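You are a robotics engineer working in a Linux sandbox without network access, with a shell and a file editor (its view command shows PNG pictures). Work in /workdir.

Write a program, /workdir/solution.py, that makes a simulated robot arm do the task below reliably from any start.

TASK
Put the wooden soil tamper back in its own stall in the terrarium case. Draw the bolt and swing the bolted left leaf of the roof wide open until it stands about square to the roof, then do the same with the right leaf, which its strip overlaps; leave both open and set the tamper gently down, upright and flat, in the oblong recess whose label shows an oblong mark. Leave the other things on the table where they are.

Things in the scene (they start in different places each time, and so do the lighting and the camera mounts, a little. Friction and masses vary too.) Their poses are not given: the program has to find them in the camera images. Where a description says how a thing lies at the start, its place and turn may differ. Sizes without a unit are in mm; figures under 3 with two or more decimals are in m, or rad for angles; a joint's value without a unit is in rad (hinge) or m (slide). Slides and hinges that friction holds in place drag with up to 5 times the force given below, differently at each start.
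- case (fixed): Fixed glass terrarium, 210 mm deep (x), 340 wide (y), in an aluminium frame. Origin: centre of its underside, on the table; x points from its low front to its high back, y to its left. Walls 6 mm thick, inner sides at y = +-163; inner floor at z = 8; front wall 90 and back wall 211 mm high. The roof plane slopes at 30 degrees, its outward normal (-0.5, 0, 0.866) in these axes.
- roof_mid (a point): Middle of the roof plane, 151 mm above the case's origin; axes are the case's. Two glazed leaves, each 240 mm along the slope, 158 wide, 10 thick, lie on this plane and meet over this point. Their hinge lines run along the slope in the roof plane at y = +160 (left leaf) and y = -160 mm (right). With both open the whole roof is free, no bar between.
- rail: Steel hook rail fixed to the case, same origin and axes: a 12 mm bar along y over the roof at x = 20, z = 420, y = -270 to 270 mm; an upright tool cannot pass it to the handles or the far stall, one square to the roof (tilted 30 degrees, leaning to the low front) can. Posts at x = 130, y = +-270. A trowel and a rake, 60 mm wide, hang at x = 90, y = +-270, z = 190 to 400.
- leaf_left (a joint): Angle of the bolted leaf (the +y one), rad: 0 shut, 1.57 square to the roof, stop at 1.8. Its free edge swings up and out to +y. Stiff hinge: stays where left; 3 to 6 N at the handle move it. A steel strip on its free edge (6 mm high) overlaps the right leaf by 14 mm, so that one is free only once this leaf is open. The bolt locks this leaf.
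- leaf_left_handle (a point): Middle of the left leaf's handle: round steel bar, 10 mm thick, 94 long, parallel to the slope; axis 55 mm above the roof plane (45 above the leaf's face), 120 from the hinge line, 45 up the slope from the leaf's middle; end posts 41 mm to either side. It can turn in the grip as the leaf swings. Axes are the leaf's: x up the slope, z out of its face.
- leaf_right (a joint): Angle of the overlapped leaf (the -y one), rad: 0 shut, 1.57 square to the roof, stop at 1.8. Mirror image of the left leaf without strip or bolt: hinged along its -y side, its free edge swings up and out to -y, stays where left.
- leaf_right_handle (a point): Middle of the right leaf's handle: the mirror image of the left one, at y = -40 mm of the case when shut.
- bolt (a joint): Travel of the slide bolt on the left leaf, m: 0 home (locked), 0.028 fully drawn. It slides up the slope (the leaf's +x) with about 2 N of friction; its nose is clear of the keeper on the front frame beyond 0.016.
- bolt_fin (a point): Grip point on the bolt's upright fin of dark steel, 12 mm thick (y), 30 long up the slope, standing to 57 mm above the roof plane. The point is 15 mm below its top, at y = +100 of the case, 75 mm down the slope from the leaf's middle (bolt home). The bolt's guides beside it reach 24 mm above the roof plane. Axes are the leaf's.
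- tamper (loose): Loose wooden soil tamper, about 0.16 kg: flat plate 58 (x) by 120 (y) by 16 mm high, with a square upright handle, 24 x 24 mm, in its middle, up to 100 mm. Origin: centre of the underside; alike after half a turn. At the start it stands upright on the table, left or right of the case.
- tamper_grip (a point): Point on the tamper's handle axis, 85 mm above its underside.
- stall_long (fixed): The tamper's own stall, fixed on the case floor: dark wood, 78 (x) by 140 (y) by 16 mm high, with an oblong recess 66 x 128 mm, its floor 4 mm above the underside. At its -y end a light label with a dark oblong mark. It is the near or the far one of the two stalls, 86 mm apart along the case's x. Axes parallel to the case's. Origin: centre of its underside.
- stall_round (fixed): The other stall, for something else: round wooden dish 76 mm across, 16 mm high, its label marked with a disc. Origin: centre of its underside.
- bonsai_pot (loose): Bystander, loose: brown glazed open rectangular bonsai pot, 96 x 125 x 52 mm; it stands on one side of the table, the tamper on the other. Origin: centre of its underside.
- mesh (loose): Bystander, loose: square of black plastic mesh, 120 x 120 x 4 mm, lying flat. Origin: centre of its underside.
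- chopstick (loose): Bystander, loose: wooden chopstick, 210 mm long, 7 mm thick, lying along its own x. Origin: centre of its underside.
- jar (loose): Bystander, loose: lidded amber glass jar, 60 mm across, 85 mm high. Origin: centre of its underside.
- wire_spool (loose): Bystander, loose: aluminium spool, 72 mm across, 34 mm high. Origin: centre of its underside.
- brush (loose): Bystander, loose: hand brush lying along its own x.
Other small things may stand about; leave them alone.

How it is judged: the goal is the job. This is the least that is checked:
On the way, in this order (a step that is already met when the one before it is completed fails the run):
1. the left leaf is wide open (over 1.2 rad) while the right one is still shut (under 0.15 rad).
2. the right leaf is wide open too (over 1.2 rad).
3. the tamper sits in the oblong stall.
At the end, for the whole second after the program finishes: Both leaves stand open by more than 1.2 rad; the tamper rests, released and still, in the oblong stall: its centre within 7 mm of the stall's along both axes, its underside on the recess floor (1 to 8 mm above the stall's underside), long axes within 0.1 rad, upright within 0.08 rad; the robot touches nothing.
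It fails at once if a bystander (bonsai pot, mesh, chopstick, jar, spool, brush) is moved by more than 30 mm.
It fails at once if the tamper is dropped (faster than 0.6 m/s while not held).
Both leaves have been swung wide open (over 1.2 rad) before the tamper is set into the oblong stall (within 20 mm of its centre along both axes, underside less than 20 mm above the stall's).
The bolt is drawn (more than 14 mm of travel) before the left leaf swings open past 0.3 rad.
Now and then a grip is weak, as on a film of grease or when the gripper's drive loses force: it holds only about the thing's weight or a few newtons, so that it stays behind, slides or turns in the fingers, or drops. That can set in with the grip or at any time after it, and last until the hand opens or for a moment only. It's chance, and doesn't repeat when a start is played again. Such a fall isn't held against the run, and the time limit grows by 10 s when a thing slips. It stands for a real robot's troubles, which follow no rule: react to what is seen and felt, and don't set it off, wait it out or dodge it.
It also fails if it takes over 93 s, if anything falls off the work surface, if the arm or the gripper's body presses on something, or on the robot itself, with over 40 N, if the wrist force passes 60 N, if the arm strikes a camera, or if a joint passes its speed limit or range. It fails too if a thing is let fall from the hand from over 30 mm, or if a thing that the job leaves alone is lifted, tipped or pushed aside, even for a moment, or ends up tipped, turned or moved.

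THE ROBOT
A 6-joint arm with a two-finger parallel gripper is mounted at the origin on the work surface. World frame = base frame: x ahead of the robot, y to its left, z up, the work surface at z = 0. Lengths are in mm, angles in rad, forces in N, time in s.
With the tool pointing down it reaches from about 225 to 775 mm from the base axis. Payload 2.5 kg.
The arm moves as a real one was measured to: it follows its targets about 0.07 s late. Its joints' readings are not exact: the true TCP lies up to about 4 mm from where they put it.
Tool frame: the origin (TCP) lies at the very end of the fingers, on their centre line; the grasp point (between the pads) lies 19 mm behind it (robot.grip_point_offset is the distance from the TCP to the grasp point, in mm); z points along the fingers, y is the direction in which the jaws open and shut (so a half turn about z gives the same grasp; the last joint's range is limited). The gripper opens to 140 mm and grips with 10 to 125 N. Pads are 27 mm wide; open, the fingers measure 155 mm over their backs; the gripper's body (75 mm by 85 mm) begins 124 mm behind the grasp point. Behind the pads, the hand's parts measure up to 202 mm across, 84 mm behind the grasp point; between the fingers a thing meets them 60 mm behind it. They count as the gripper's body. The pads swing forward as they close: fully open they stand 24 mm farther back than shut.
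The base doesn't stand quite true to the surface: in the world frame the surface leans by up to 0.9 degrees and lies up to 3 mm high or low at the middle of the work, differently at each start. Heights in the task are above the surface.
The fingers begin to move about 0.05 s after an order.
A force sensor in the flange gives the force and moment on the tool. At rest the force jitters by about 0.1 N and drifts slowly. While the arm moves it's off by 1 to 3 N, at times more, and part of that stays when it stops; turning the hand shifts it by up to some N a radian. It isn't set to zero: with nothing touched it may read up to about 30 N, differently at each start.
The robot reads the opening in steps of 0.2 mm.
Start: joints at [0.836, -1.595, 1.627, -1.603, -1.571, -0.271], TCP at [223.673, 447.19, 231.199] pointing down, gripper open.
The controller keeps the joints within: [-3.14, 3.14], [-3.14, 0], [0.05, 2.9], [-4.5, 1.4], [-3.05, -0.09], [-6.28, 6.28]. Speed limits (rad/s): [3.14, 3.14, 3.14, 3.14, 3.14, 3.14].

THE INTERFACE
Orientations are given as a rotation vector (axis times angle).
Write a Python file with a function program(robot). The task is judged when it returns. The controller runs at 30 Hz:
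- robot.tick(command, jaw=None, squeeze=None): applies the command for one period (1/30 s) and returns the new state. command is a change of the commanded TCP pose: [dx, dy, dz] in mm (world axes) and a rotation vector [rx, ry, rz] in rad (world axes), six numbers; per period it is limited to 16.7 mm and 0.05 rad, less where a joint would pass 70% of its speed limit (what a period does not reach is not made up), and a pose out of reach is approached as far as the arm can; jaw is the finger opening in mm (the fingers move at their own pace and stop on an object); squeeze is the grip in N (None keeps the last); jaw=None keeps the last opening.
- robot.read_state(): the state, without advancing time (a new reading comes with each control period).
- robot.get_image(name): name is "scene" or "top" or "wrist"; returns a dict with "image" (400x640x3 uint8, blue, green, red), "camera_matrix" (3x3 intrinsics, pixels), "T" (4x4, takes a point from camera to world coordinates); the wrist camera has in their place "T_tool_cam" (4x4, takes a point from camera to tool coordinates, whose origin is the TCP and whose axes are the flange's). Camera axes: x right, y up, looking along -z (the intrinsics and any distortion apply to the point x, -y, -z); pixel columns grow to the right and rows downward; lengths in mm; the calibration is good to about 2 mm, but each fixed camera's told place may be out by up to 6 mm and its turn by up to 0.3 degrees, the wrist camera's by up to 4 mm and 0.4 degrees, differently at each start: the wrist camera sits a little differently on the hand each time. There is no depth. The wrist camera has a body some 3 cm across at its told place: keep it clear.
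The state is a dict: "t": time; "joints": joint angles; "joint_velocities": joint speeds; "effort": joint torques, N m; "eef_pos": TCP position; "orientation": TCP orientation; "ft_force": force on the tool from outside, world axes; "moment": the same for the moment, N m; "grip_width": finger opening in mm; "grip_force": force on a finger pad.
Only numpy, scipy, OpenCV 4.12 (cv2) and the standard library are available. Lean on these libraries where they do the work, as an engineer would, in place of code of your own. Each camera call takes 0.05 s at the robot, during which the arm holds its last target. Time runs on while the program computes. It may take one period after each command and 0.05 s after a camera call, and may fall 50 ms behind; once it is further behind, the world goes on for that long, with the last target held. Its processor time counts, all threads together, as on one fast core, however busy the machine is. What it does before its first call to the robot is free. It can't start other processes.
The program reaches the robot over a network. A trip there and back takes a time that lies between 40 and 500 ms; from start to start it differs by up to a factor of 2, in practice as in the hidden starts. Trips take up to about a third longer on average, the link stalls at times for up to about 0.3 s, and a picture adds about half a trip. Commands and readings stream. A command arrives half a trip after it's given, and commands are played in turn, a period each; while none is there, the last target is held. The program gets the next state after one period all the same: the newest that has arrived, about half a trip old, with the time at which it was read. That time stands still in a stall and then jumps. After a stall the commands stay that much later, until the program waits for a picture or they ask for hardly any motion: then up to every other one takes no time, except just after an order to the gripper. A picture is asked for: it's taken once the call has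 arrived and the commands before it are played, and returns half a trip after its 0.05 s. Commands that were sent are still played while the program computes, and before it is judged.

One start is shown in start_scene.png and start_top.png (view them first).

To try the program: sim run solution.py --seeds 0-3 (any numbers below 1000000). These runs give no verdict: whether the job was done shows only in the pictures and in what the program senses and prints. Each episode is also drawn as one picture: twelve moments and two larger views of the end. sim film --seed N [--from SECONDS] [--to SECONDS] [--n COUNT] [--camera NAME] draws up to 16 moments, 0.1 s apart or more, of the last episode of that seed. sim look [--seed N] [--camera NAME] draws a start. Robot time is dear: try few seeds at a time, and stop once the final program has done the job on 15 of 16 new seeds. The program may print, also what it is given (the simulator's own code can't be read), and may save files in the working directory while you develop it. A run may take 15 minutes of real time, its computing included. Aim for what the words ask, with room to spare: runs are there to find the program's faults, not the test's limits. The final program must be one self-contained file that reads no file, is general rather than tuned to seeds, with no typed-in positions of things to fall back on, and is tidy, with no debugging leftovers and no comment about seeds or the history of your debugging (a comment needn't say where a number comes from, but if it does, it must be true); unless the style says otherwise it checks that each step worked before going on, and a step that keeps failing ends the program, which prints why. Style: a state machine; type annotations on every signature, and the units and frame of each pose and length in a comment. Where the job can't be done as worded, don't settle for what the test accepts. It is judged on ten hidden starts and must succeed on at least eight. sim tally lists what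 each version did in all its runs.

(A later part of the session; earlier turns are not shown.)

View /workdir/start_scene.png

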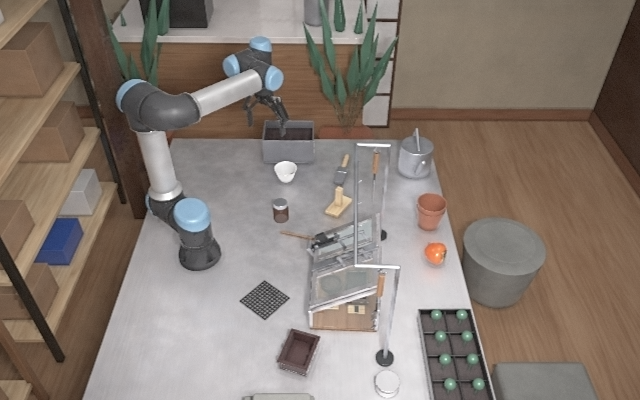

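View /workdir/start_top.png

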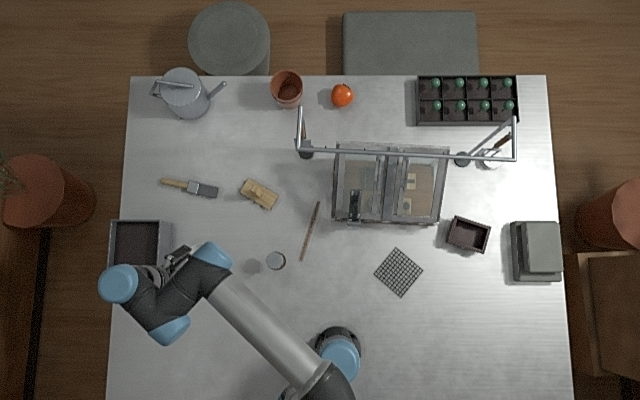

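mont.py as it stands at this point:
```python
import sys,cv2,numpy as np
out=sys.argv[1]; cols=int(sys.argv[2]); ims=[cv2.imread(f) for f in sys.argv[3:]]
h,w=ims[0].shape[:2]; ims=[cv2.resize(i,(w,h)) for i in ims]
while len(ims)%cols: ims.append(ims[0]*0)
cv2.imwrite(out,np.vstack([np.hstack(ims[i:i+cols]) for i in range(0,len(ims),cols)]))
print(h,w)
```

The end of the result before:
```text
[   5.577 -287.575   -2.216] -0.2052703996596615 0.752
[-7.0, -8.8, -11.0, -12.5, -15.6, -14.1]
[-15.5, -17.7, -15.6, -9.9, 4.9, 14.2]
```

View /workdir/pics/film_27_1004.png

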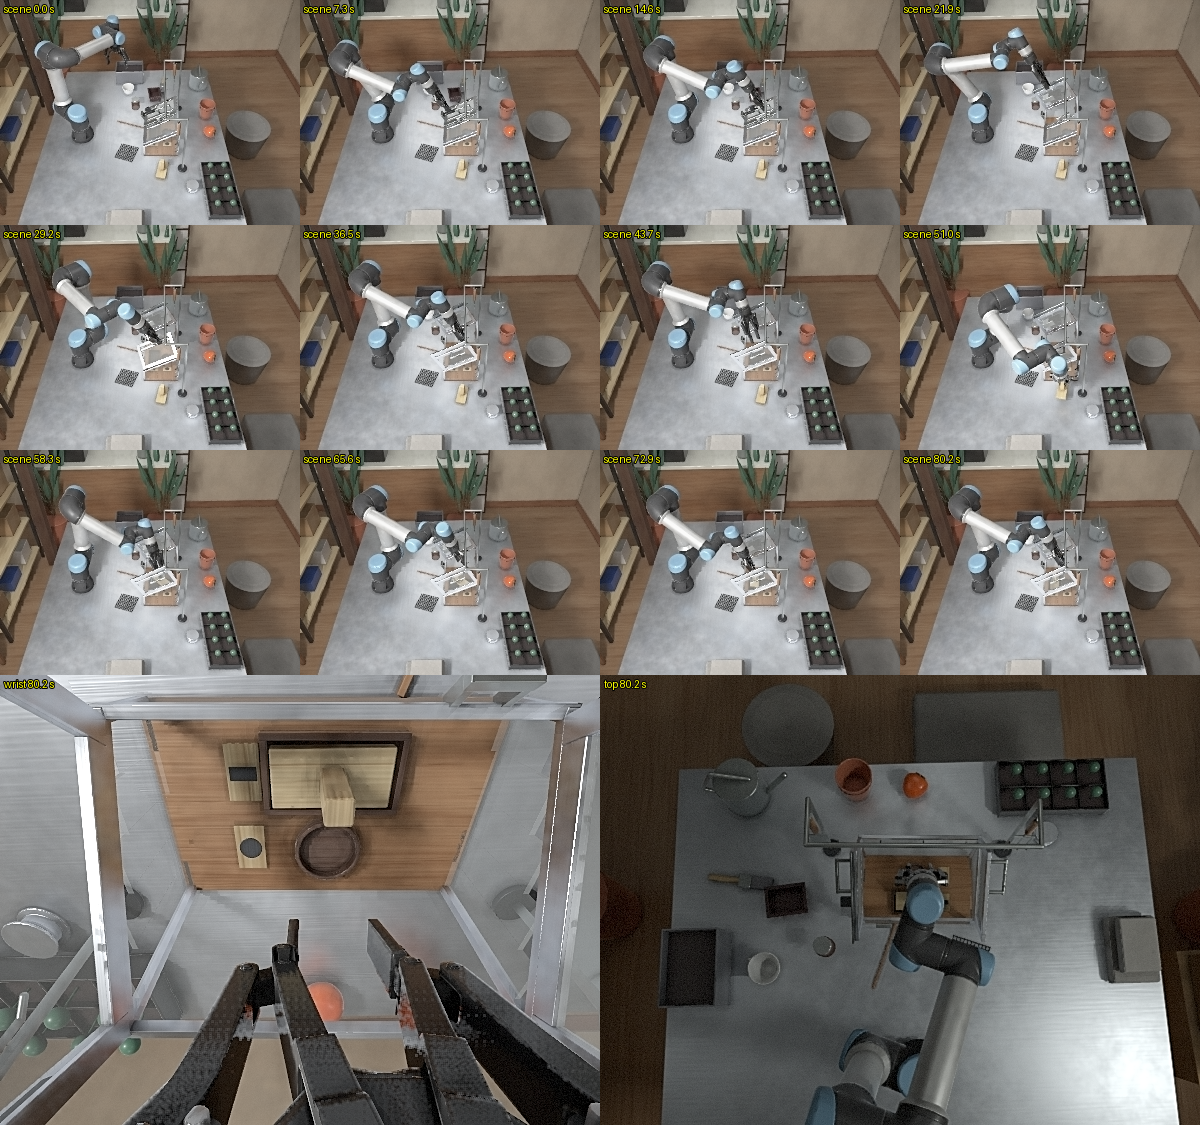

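```bash
cd /workdir; sim run solution.py --seeds 70,105 | grep -v "SURVEY\|LOCATE\|printed:\|OPEN_\|BOLT" | cut -c1-170
```

```text
seed 70: ran (72.36 s, 1.63 s of it while the program computed)
  peaks (forces smoothed over 0.04 s; joint_speed as a share of its limit): {'wrist_N': 24.75, 'joint_speed': 0.52}
     36.5 s  FIND_TAMPER
     36.7 s  PICK
     45.3 s  CHECK_GRIP
     45.7 s  CARRY
     48.8 s  PARK
     54.5 s  FIND_TAMPER
     56.0 s  PICK
     61.8 s  CHECK_GRIP
     62.2 s  CARRY
     63.4 s  SET_DOWN
     70.6 s  CHECK_SEAT
     71.0 s  Done: leaves at 1.57 and 1.56 rad, tamper at (0.5, 0.1, 2.7) mm in its stall.
seed 105: ran (72.92 s, 1.62 s of it while the program computed)
  peaks (forces smoothed over 0.04 s; joint_speed as a share of its limit): {'wrist_N': 20.41, 'joint_speed': 0.51}
     36.2 s  FIND_TAMPER
     36.5 s  PICK
     45.3 s  CHECK_GRIP
     45.8 s  CARRY
     48.8 s  PARK
     54.3 s  FIND_TAMPER
     55.9 s  PICK
     62.0 s  CHECK_GRIP
     62.4 s  CARRY
     63.6 s  SET_DOWN
     71.1 s  CHECK_SEAT
     71.5 s  Done: leaves at 1.57 and 1.57 rad, tamper at (0.5, 0.2, 4.5) mm in its stall.
seed 70 drawn, picture: /workdir/pics/film_29_70.png
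seed 105 drawn, picture: /workdir/pics/film_29_105.png
2 run
```

```bash
cd /workdir; sim run solution.py --seeds 2000-2007 > r1.txt; grep -v " s  [A-Z_]*$\|printed:\|drawn" r1.txt | cut -c1-170; grep -c PARK r1.txt
```

```text
seed 2000: ran (57.18 s, 1.07 s of it while the program computed)
  peaks (forces smoothed over 0.04 s; joint_speed as a share of its limit): {'wrist_N': 24.75, 'joint_speed': 0.52}
     55.8 s  Done: leaves at 1.57 and 1.56 rad, tamper at (-0.9, -0.5, 3.6) mm in its stall.
seed 2001: ran (55.15 s, 1.18 s of it while the program computed)
  peaks (forces smoothed over 0.04 s; joint_speed as a share of its limit): {'wrist_N': 21.71, 'joint_speed': 0.52}
     53.7 s  Done: leaves at 1.56 and 1.57 rad, tamper at (-1.5, -0.2, 4.3) mm in its stall.
seed 2002: ran (67.63 s, 1.68 s of it while the program computed)
  peaks (forces smoothed over 0.04 s; joint_speed as a share of its limit): {'wrist_N': 22.07, 'joint_speed': 0.51}
             the tamper slipped out of the fingers
     66.2 s  Done: leaves at 1.54 and 1.56 rad, tamper at (0.8, 0.5, 2.6) mm in its stall.
seed 2003: ran (58.0 s, 0.96 s of it while the program computed)
  peaks (forces smoothed over 0.04 s; joint_speed as a share of its limit): {'wrist_N': 20.05, 'joint_speed': 0.52}
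     56.6 s  Done: leaves at 1.57 and 1.56 rad, tamper at (0.6, -0.5, 3.4) mm in its stall.
seed 2004: ran (66.3 s, 0.56 s of it while the program computed)
  peaks (forces smoothed over 0.04 s; joint_speed as a share of its limit): {'wrist_N': 17.76, 'joint_speed': 0.52}
             the tamper slipped out of the fingers
     64.9 s  Done: leaves at 1.56 and 1.55 rad, tamper at (-1.8, -0.3, 4.3) mm in its stall.
seed 2005: ran (56.33 s, 1.12 s of it while the program computed)
  peaks (forces smoothed over 0.04 s; joint_speed as a share of its limit): {'wrist_N': 23.49, 'joint_speed': 0.52}
     55.0 s  Done: leaves at 1.55 and 1.55 rad, tamper at (0.2, -0.7, 3.2) mm in its stall.
seed 2006: ran (65.24 s, 0.62 s of it while the program computed)
  peaks (forces smoothed over 0.04 s; joint_speed as a share of its limit): {'wrist_N': 21.69, 'joint_speed': 0.51}
             the tamper slipped out of the fingers
     63.9 s  Done: leaves at 1.57 and 1.56 rad, tamper at (0.1, -0.0, 3.7) mm in its stall.
seed 2007: ran (55.18 s, 0.47 s of it while the program computed)
  peaks (forces smoothed over 0.04 s; joint_speed as a share of its limit): {'wrist_N': 22.93, 'joint_speed': 0.52}
     53.8 s  Done: leaves at 1.54 and 1.56 rad, tamper at (-0.1, -0.1, 4.7) mm in its stall.
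8 run
0
```

```bash
cd /workdir; grep -B3 -A8 slipped r1.txt | cut -c1-100; sim tally | tail -2; T=$(grep -A40 "seed 2002: ran" r1.txt | grep -m1 " PICK" | awk '{print $1}'); sim film --seed 2002 --from 41.5 --to 46 --n 16 --camera wrist; sim film --seed 2004 --from 41 --to 45.5 --n 16 --camera wrist;  sim film --seed 2006 --from 40.5 --to 45 --n 16 --camera wrist; python3 mont.py m.png 2 $(ls -t pics/part_*_200*.png | head -3 | tac)
```

View /workdir/m.png

```text
     34.8 s  LOCATE_STALL
     36.7 s  FIND_TAMPER
     36.9 s  PICK
             the tamper slipped out of the fingers
     44.7 s  FIND_TAMPER
     47.7 s  PICK
     55.1 s  CHECK_GRIP
     55.5 s  CARRY
     58.3 s  SET_DOWN
     65.8 s  CHECK_SEAT
     66.2 s  Done: leaves at 1.54 and 1.56 rad, tamper at (0.8, 0.5, 2.6) mm in its stall.
seed 2003: ran (58.0 s, 0.96 s of it while the program computed)
--
     34.8 s  LOCATE_STALL
     36.6 s  FIND_TAMPER
     36.8 s  PICK
             the tamper slipped out of the fingers
     44.4 s  FIND_TAMPER
     46.9 s  PICK
     54.1 s  CHECK_GRIP
     54.5 s  CARRY
     56.9 s  SET_DOWN
     64.4 s  CHECK_SEAT
     64.9 s  Done: leaves at 1.56 and 1.55 rad, tamper at (-1.8, -0.3, 4.3) mm in its stall.
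seed 2005: ran (56.33 s, 1.12 s of it while the program computed)
--
     33.2 s  LOCATE_STALL
     34.9 s  FIND_TAMPER
     35.2 s  PICK
             the tamper slipped out of the fingers
     42.8 s  FIND_TAMPER
     45.8 s  PICK
     53.0 s  CHECK_GRIP
     53.4 s  CARRY
     56.1 s  SET_DOWN
     63.3 s  CHECK_SEAT
     63.9 s  Done: leaves at 1.57 and 1.56 rad, tamper at (0.1, -0.0, 3.7) mm in its stall.
seed 2007: ran (55.18 s, 0.47 s of it while the program computed)
version 10, dev.py: 1 runs, on seeds 1004; peak wrist force 20 N, highest fall 0 mm, largest shift of a thing to be left alone 0 mm
version 11, solution.py as it stands: 10 runs, on seeds 70,105,2000-2007; peak wrist force 25 N, highest fall 0 mm, largest shift of a thing to be left alone 0 mm
picture: /workdir/pics/part_3_2002.png
picture: /workdir/pics/part_4_2004.png
picture: /workdir/pics/part_5_2006.png
900 1200
```

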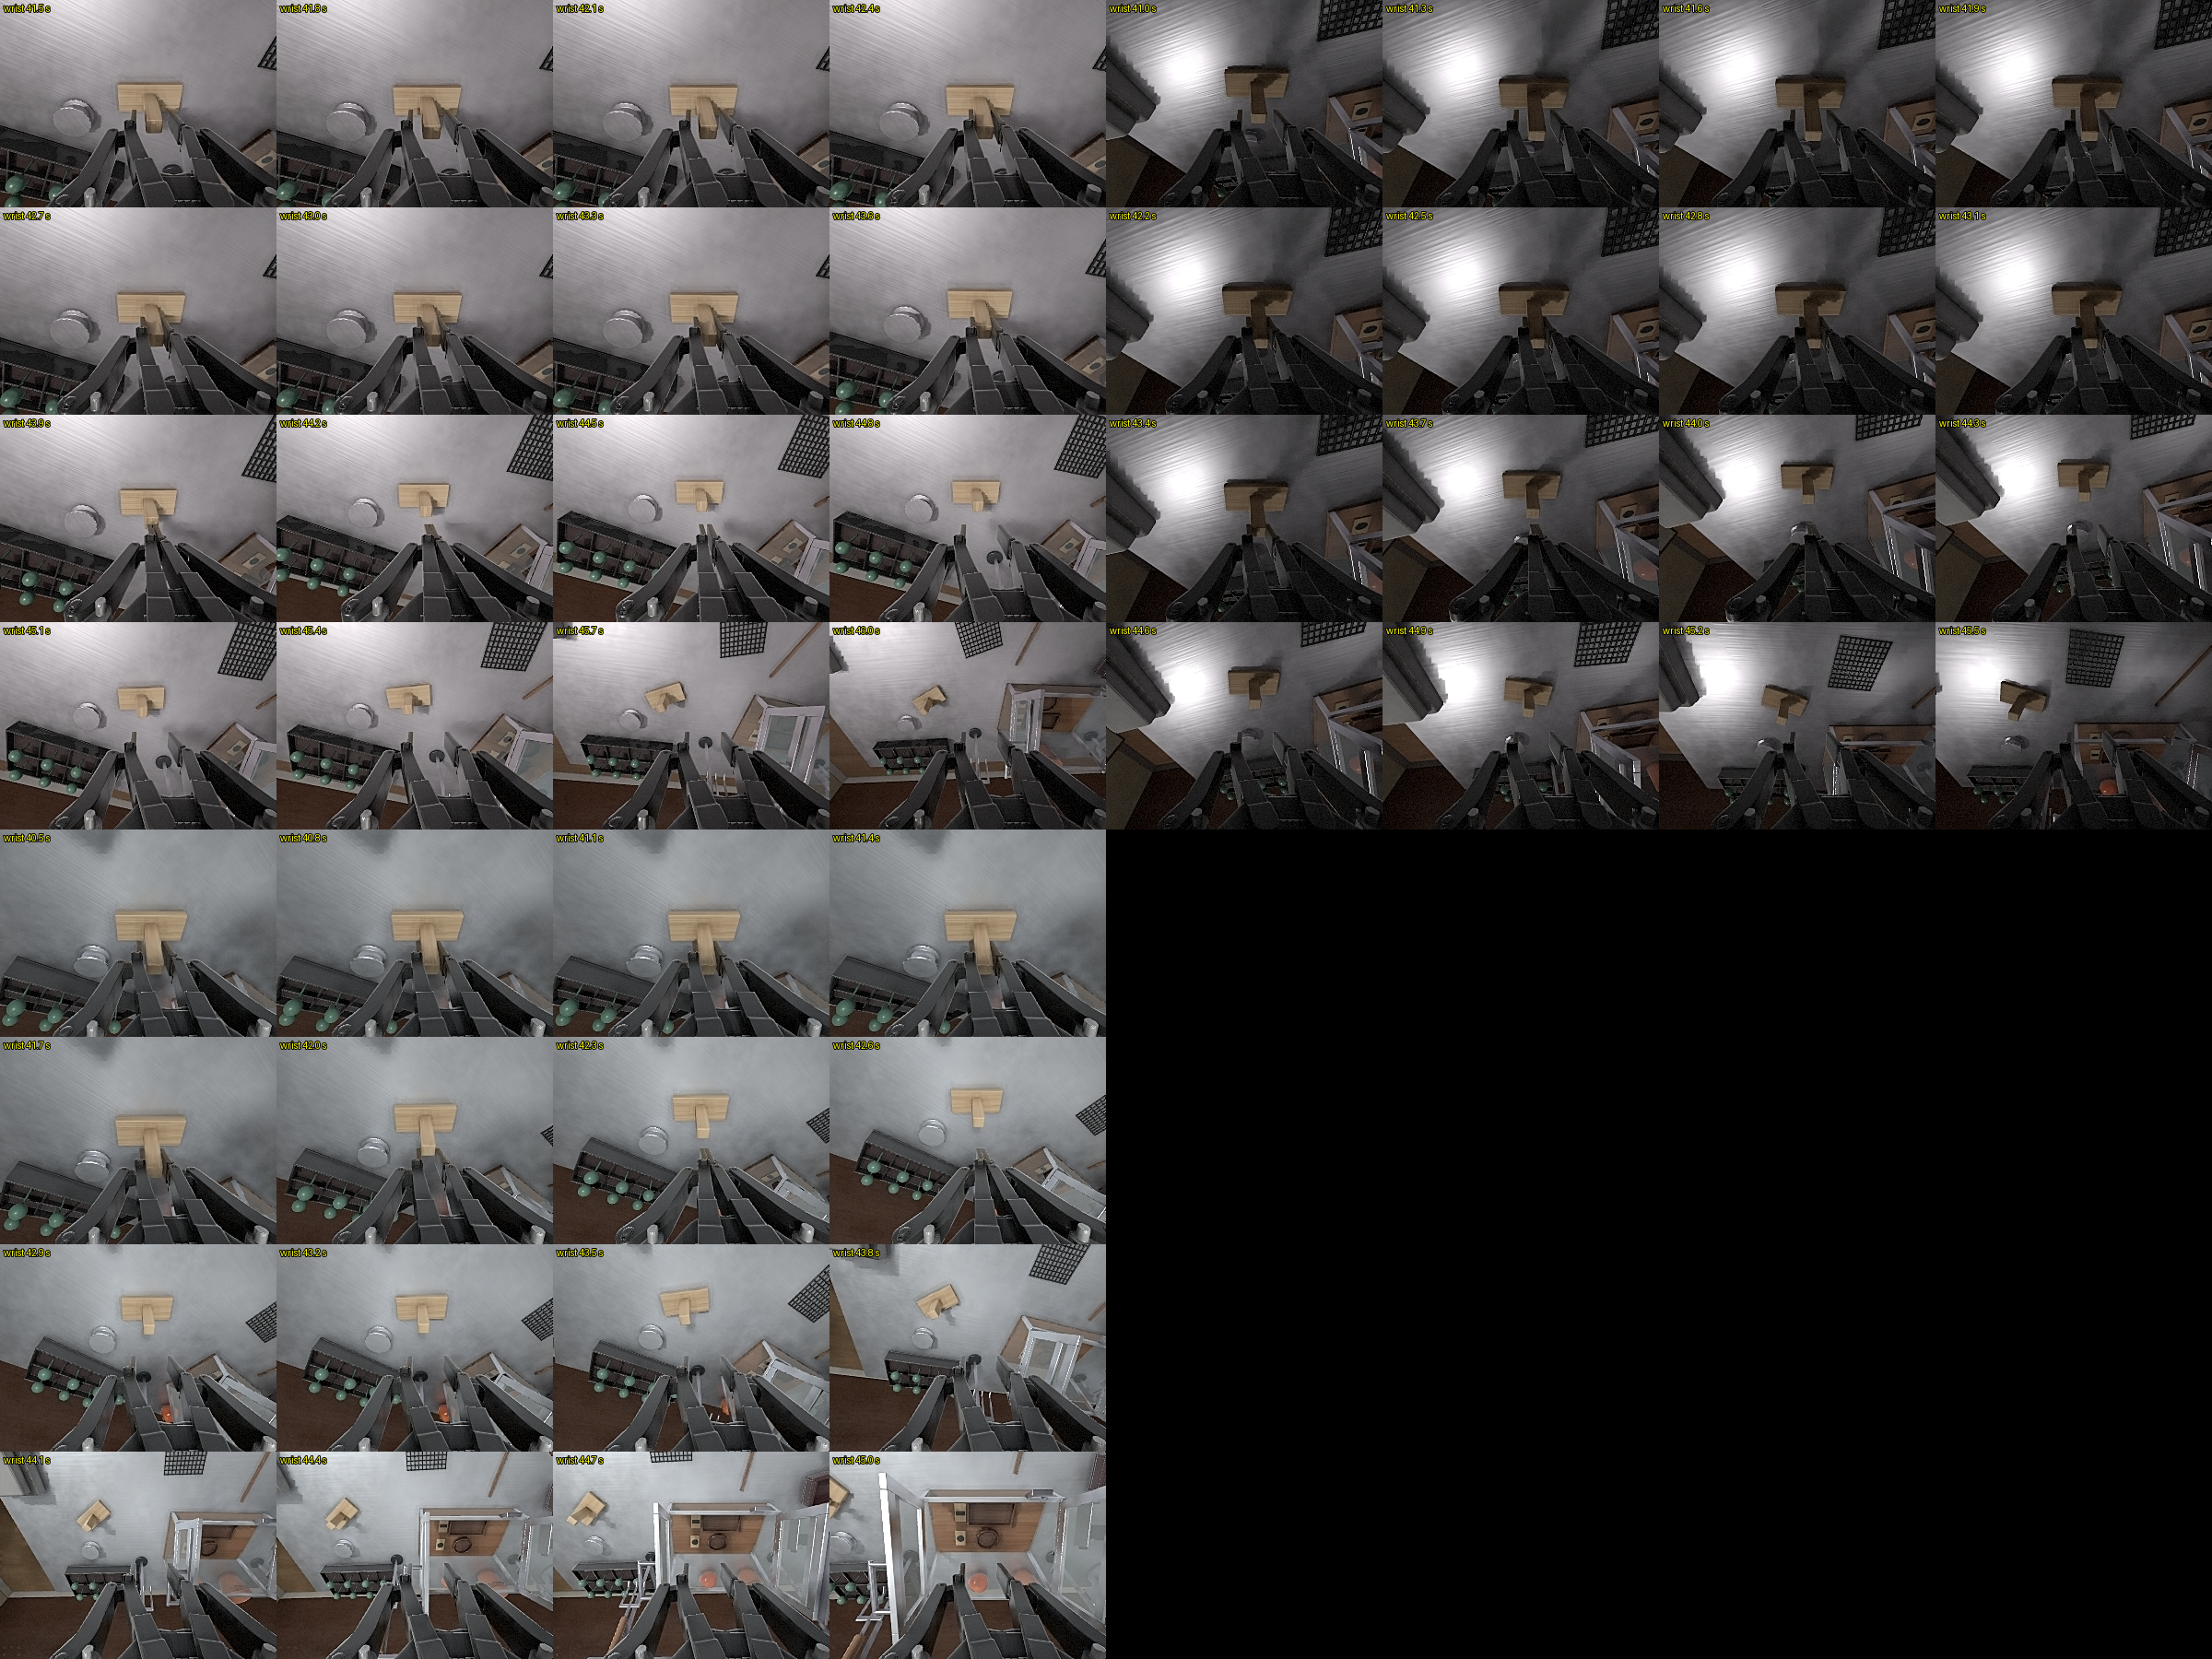

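```bash
cd /workdir; sim run solution.py --seeds 2008-2015 > r2.txt; grep -v " s  [A-Z_]*$\|printed:\|drawn" r2.txt | cut -c1-170; grep -c PARK r2.txt; sim tally | tail -1; python3 - <<'E'
import cv2,glob,numpy as np
I=[cv2.resize(cv2.imread(glob.glob('pics/film_*_%d.png'%s)[-1])[675:],None,fx=.6,fy=.6,interpolation=3) for s in range(2000,2016)]
I+=[I[0]*0]*2
cv2.imwrite('m.png',np.vstack([np.hstack(I[i:i+3]) for i in range(0,18,3)]))
E
```

View /workdir/m.png

```text
seed 2008: ran (54.98 s, 0.79 s of it while the program computed)
  peaks (forces smoothed over 0.04 s; joint_speed as a share of its limit): {'wrist_N': 23.97, 'joint_speed': 0.51}
     53.6 s  Done: leaves at 1.57 and 1.56 rad, tamper at (-0.4, 0.7, 4.2) mm in its stall.
seed 2009: ran (55.98 s, 0.65 s of it while the program computed)
  peaks (forces smoothed over 0.04 s; joint_speed as a share of its limit): {'wrist_N': 19.99, 'joint_speed': 0.52}
     54.6 s  Done: leaves at 1.56 and 1.55 rad, tamper at (1.7, 0.7, 2.2) mm in its stall.
seed 2010: ran (58.78 s, 0.96 s of it while the program computed)
  peaks (forces smoothed over 0.04 s; joint_speed as a share of its limit): {'wrist_N': 21.62, 'joint_speed': 0.51}
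     57.4 s  Done: leaves at 1.64 and 1.50 rad, tamper at (0.2, -0.2, 2.0) mm in its stall.
seed 2011: ran (55.62 s, 0.61 s of it while the program computed)
  peaks (forces smoothed over 0.04 s; joint_speed as a share of its limit): {'wrist_N': 23.17, 'joint_speed': 0.52}
     54.3 s  Done: leaves at 1.58 and 1.56 rad, tamper at (-1.5, -1.3, 4.6) mm in its stall.
seed 2012: ran (66.46 s, 0.53 s of it while the program computed)
  peaks (forces smoothed over 0.04 s; joint_speed as a share of its limit): {'wrist_N': 23.55, 'joint_speed': 0.52}
             the tamper slipped out of the fingers
     65.1 s  Done: leaves at 1.57 and 1.56 rad, tamper at (0.1, 0.4, 4.0) mm in its stall.
seed 2013: ran (55.99 s, 0.58 s of it while the program computed)
  peaks (forces smoothed over 0.04 s; joint_speed as a share of its limit): {'wrist_N': 25.41, 'joint_speed': 0.52}
     54.6 s  Done: leaves at 1.54 and 1.56 rad, tamper at (2.3, 0.8, 1.4) mm in its stall.
seed 2014: ran (55.38 s, 0.41 s of it while the program computed)
  peaks (forces smoothed over 0.04 s; joint_speed as a share of its limit): {'wrist_N': 21.18, 'joint_speed': 0.51}
     54.0 s  Done: leaves at 1.57 and 1.56 rad, tamper at (-1.3, -1.3, 3.8) mm in its stall.
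seed 2015: ran (64.43 s, 0.63 s of it while the program computed)
  peaks (forces smoothed over 0.04 s; joint_speed as a share of its limit): {'wrist_N': 23.54, 'joint_speed': 0.52}
             the tamper slipped out of the fingers
     63.0 s  Done: leaves at 1.56 and 1.56 rad, tamper at (0.0, 0.1, 3.7) mm in its stall.
8 run
0
version 11, solution.py as it stands: 18 runs, on seeds 70,105,2000-2015; peak wrist force 25 N, highest fall 0 mm, largest shift of a thing to be left alone 0 mm
```

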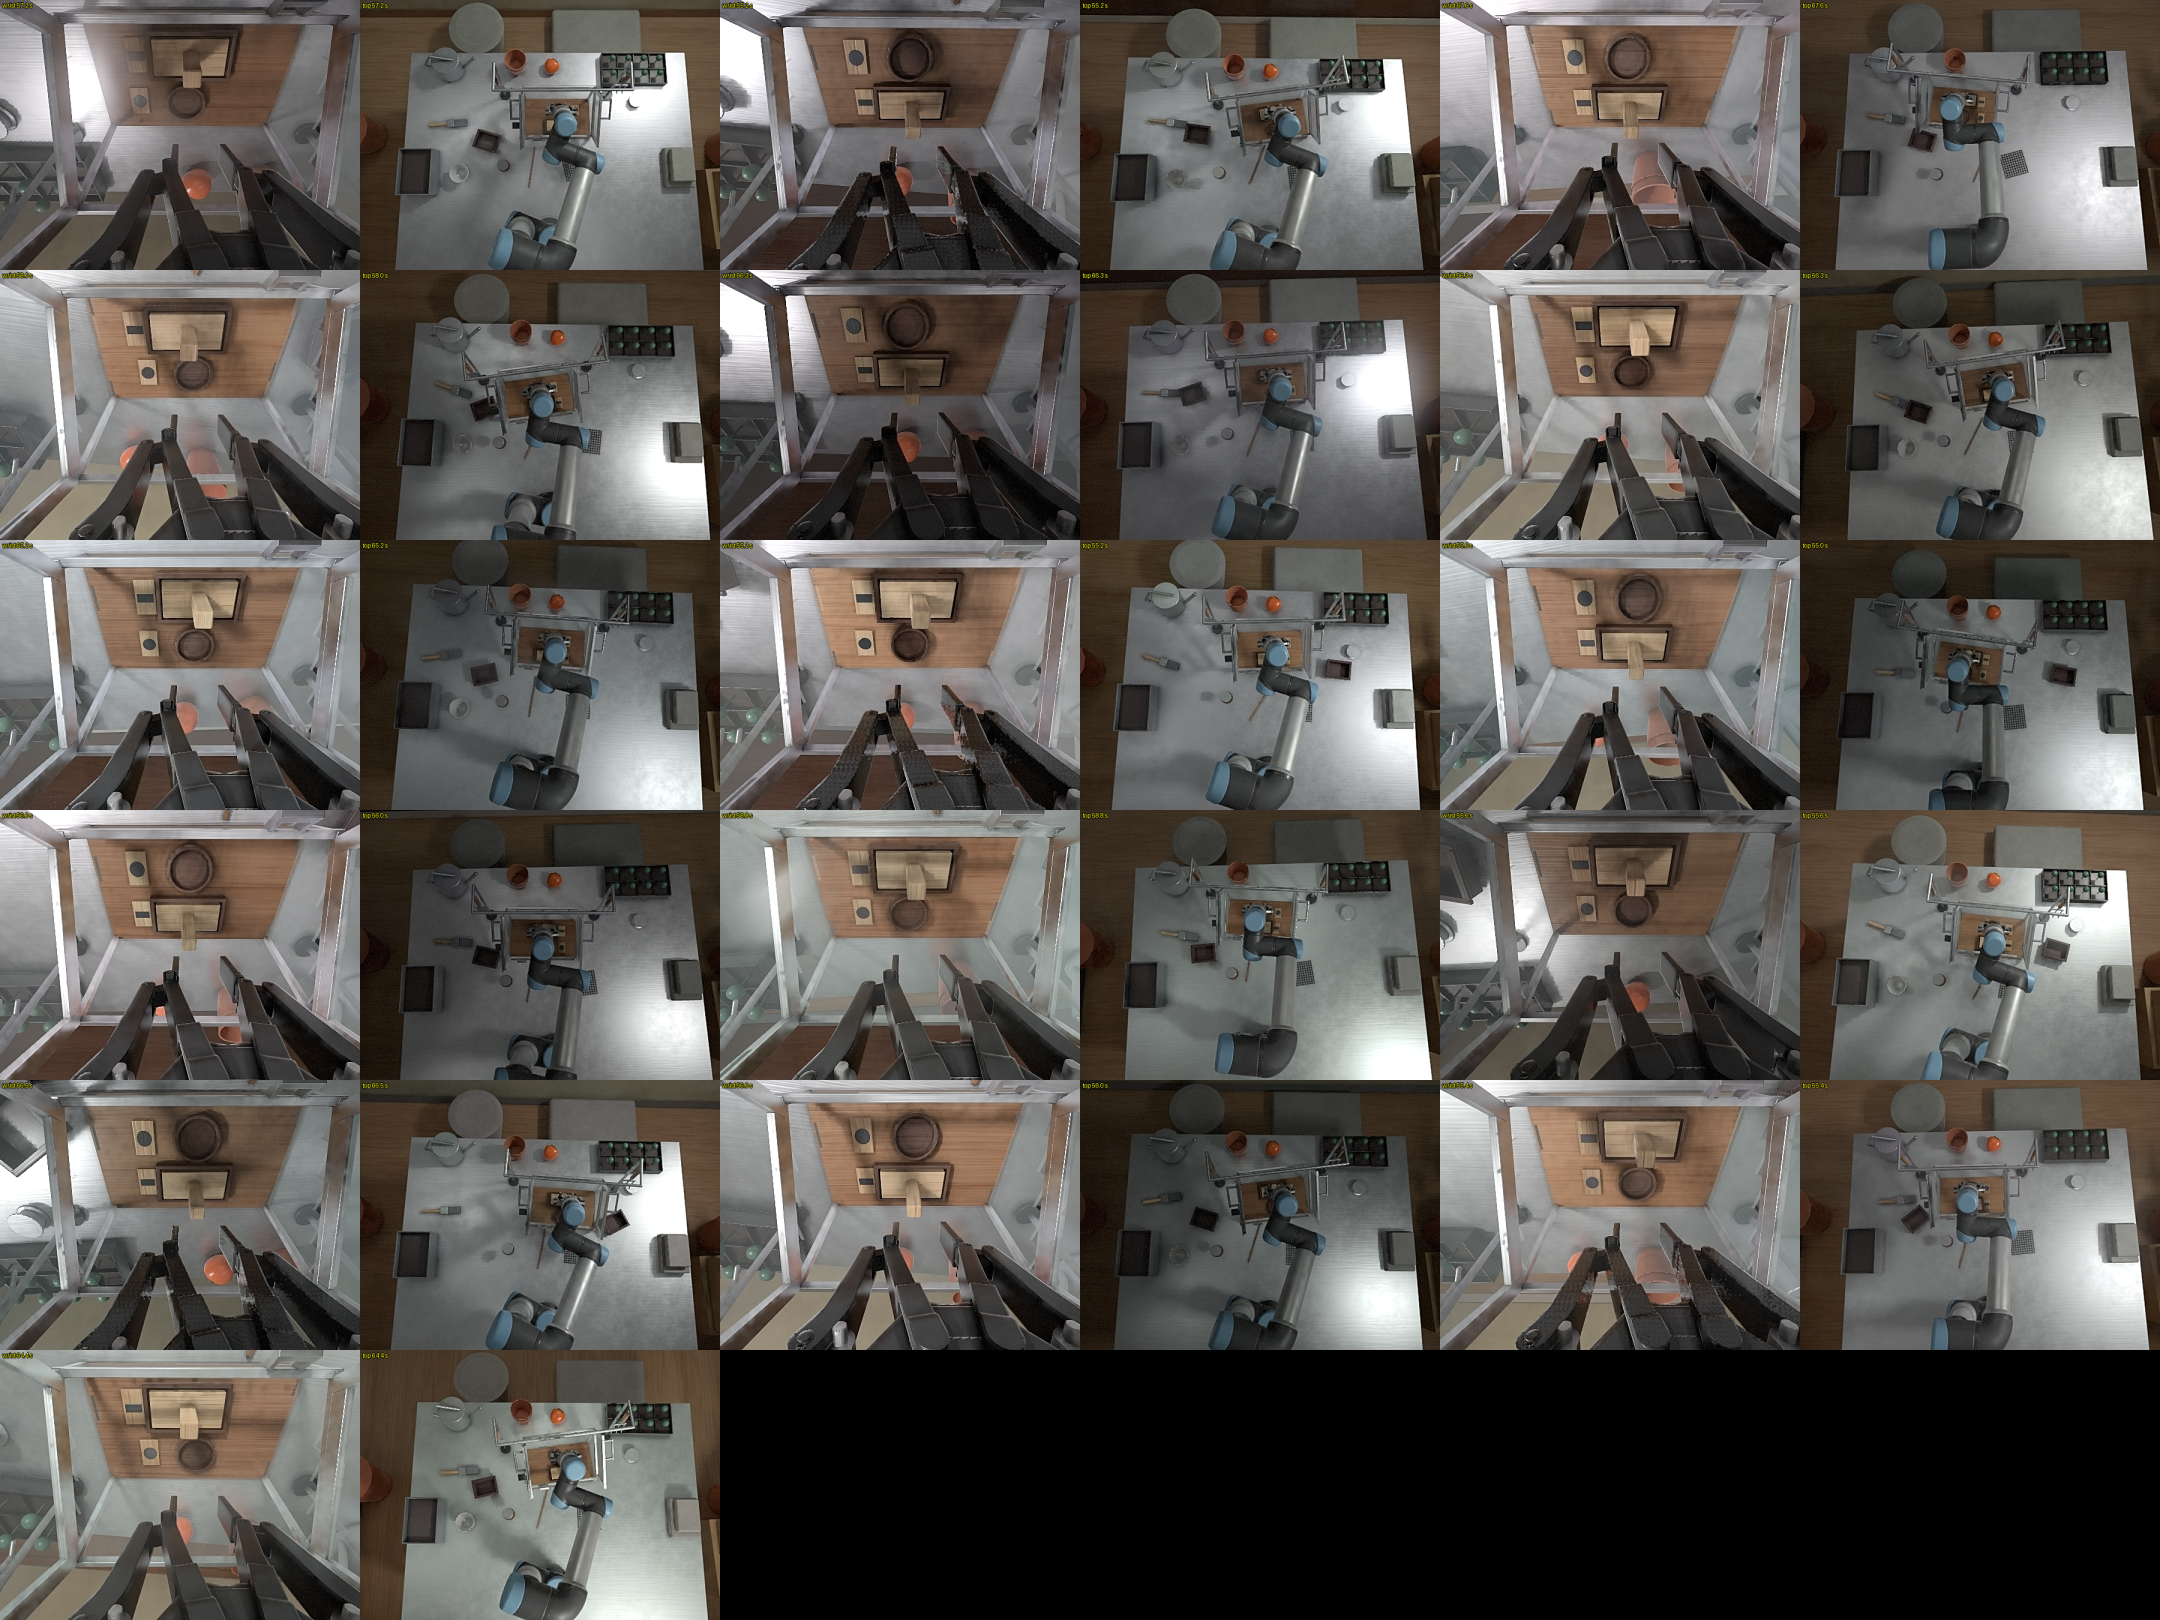

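```bash
cd /workdir; grep -B1 -A1 slipped r2.txt; python3 - <<'E'
import ast,re
s=open('solution.py').read();t=ast.parse(s)
for n in ast.walk(t):
    if isinstance(n,ast.FunctionDef):
        if n.returns is None or any(a.annotation is None and a.arg!='self' for a in n.args.args+n.args.kwonlyargs): print('unannotated',n.name)
        if len(re.findall(r'\b'+n.name+r'\b',s))<2 and n.name.upper() not in s and n.name!='program': print('unused',n.name)
for c in set(re.findall(r'\b[A-Z][A-Z_0-9]{2,}\b',s)):
    if len(re.findall(r'\b'+c+r'\b',s))<2: print('once',c)
print(len(s.splitlines()),re.findall(r'(?i)seed|dbg|open\(',s))
E
rm -f dev*.py inj*.py e[0-9]*.py probe.py; sim tally | tail -3
```

```text
     35.4 s  PICK
             the tamper slipped out of the fingers
     43.5 s  FIND_TAMPER
--
     34.9 s  PICK
             the tamper slipped out of the fingers
     42.5 s  FIND_TAMPER
once TM_CCOEFF_NORMED
once INTER_LINEAR
once MORPH_OPEN
once COLOR_BGR2GRAY
1250 []
version 9, solution.py: 8 runs, on seeds 1000-1007; peak wrist force 49 N, highest fall 4 mm, largest shift of a thing to be left alone 0 mm
version 10, dev.py: 1 runs, on seeds 1004; peak wrist force 20 N, highest fall 0 mm, largest shift of a thing to be left alone 0 mm
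version 11, solution.py as it stands: 18 runs, on seeds 70,105,2000-2015; peak wrist force 25 N, highest fall 0 mm, largest shift of a thing to be left alone 0 mm
```

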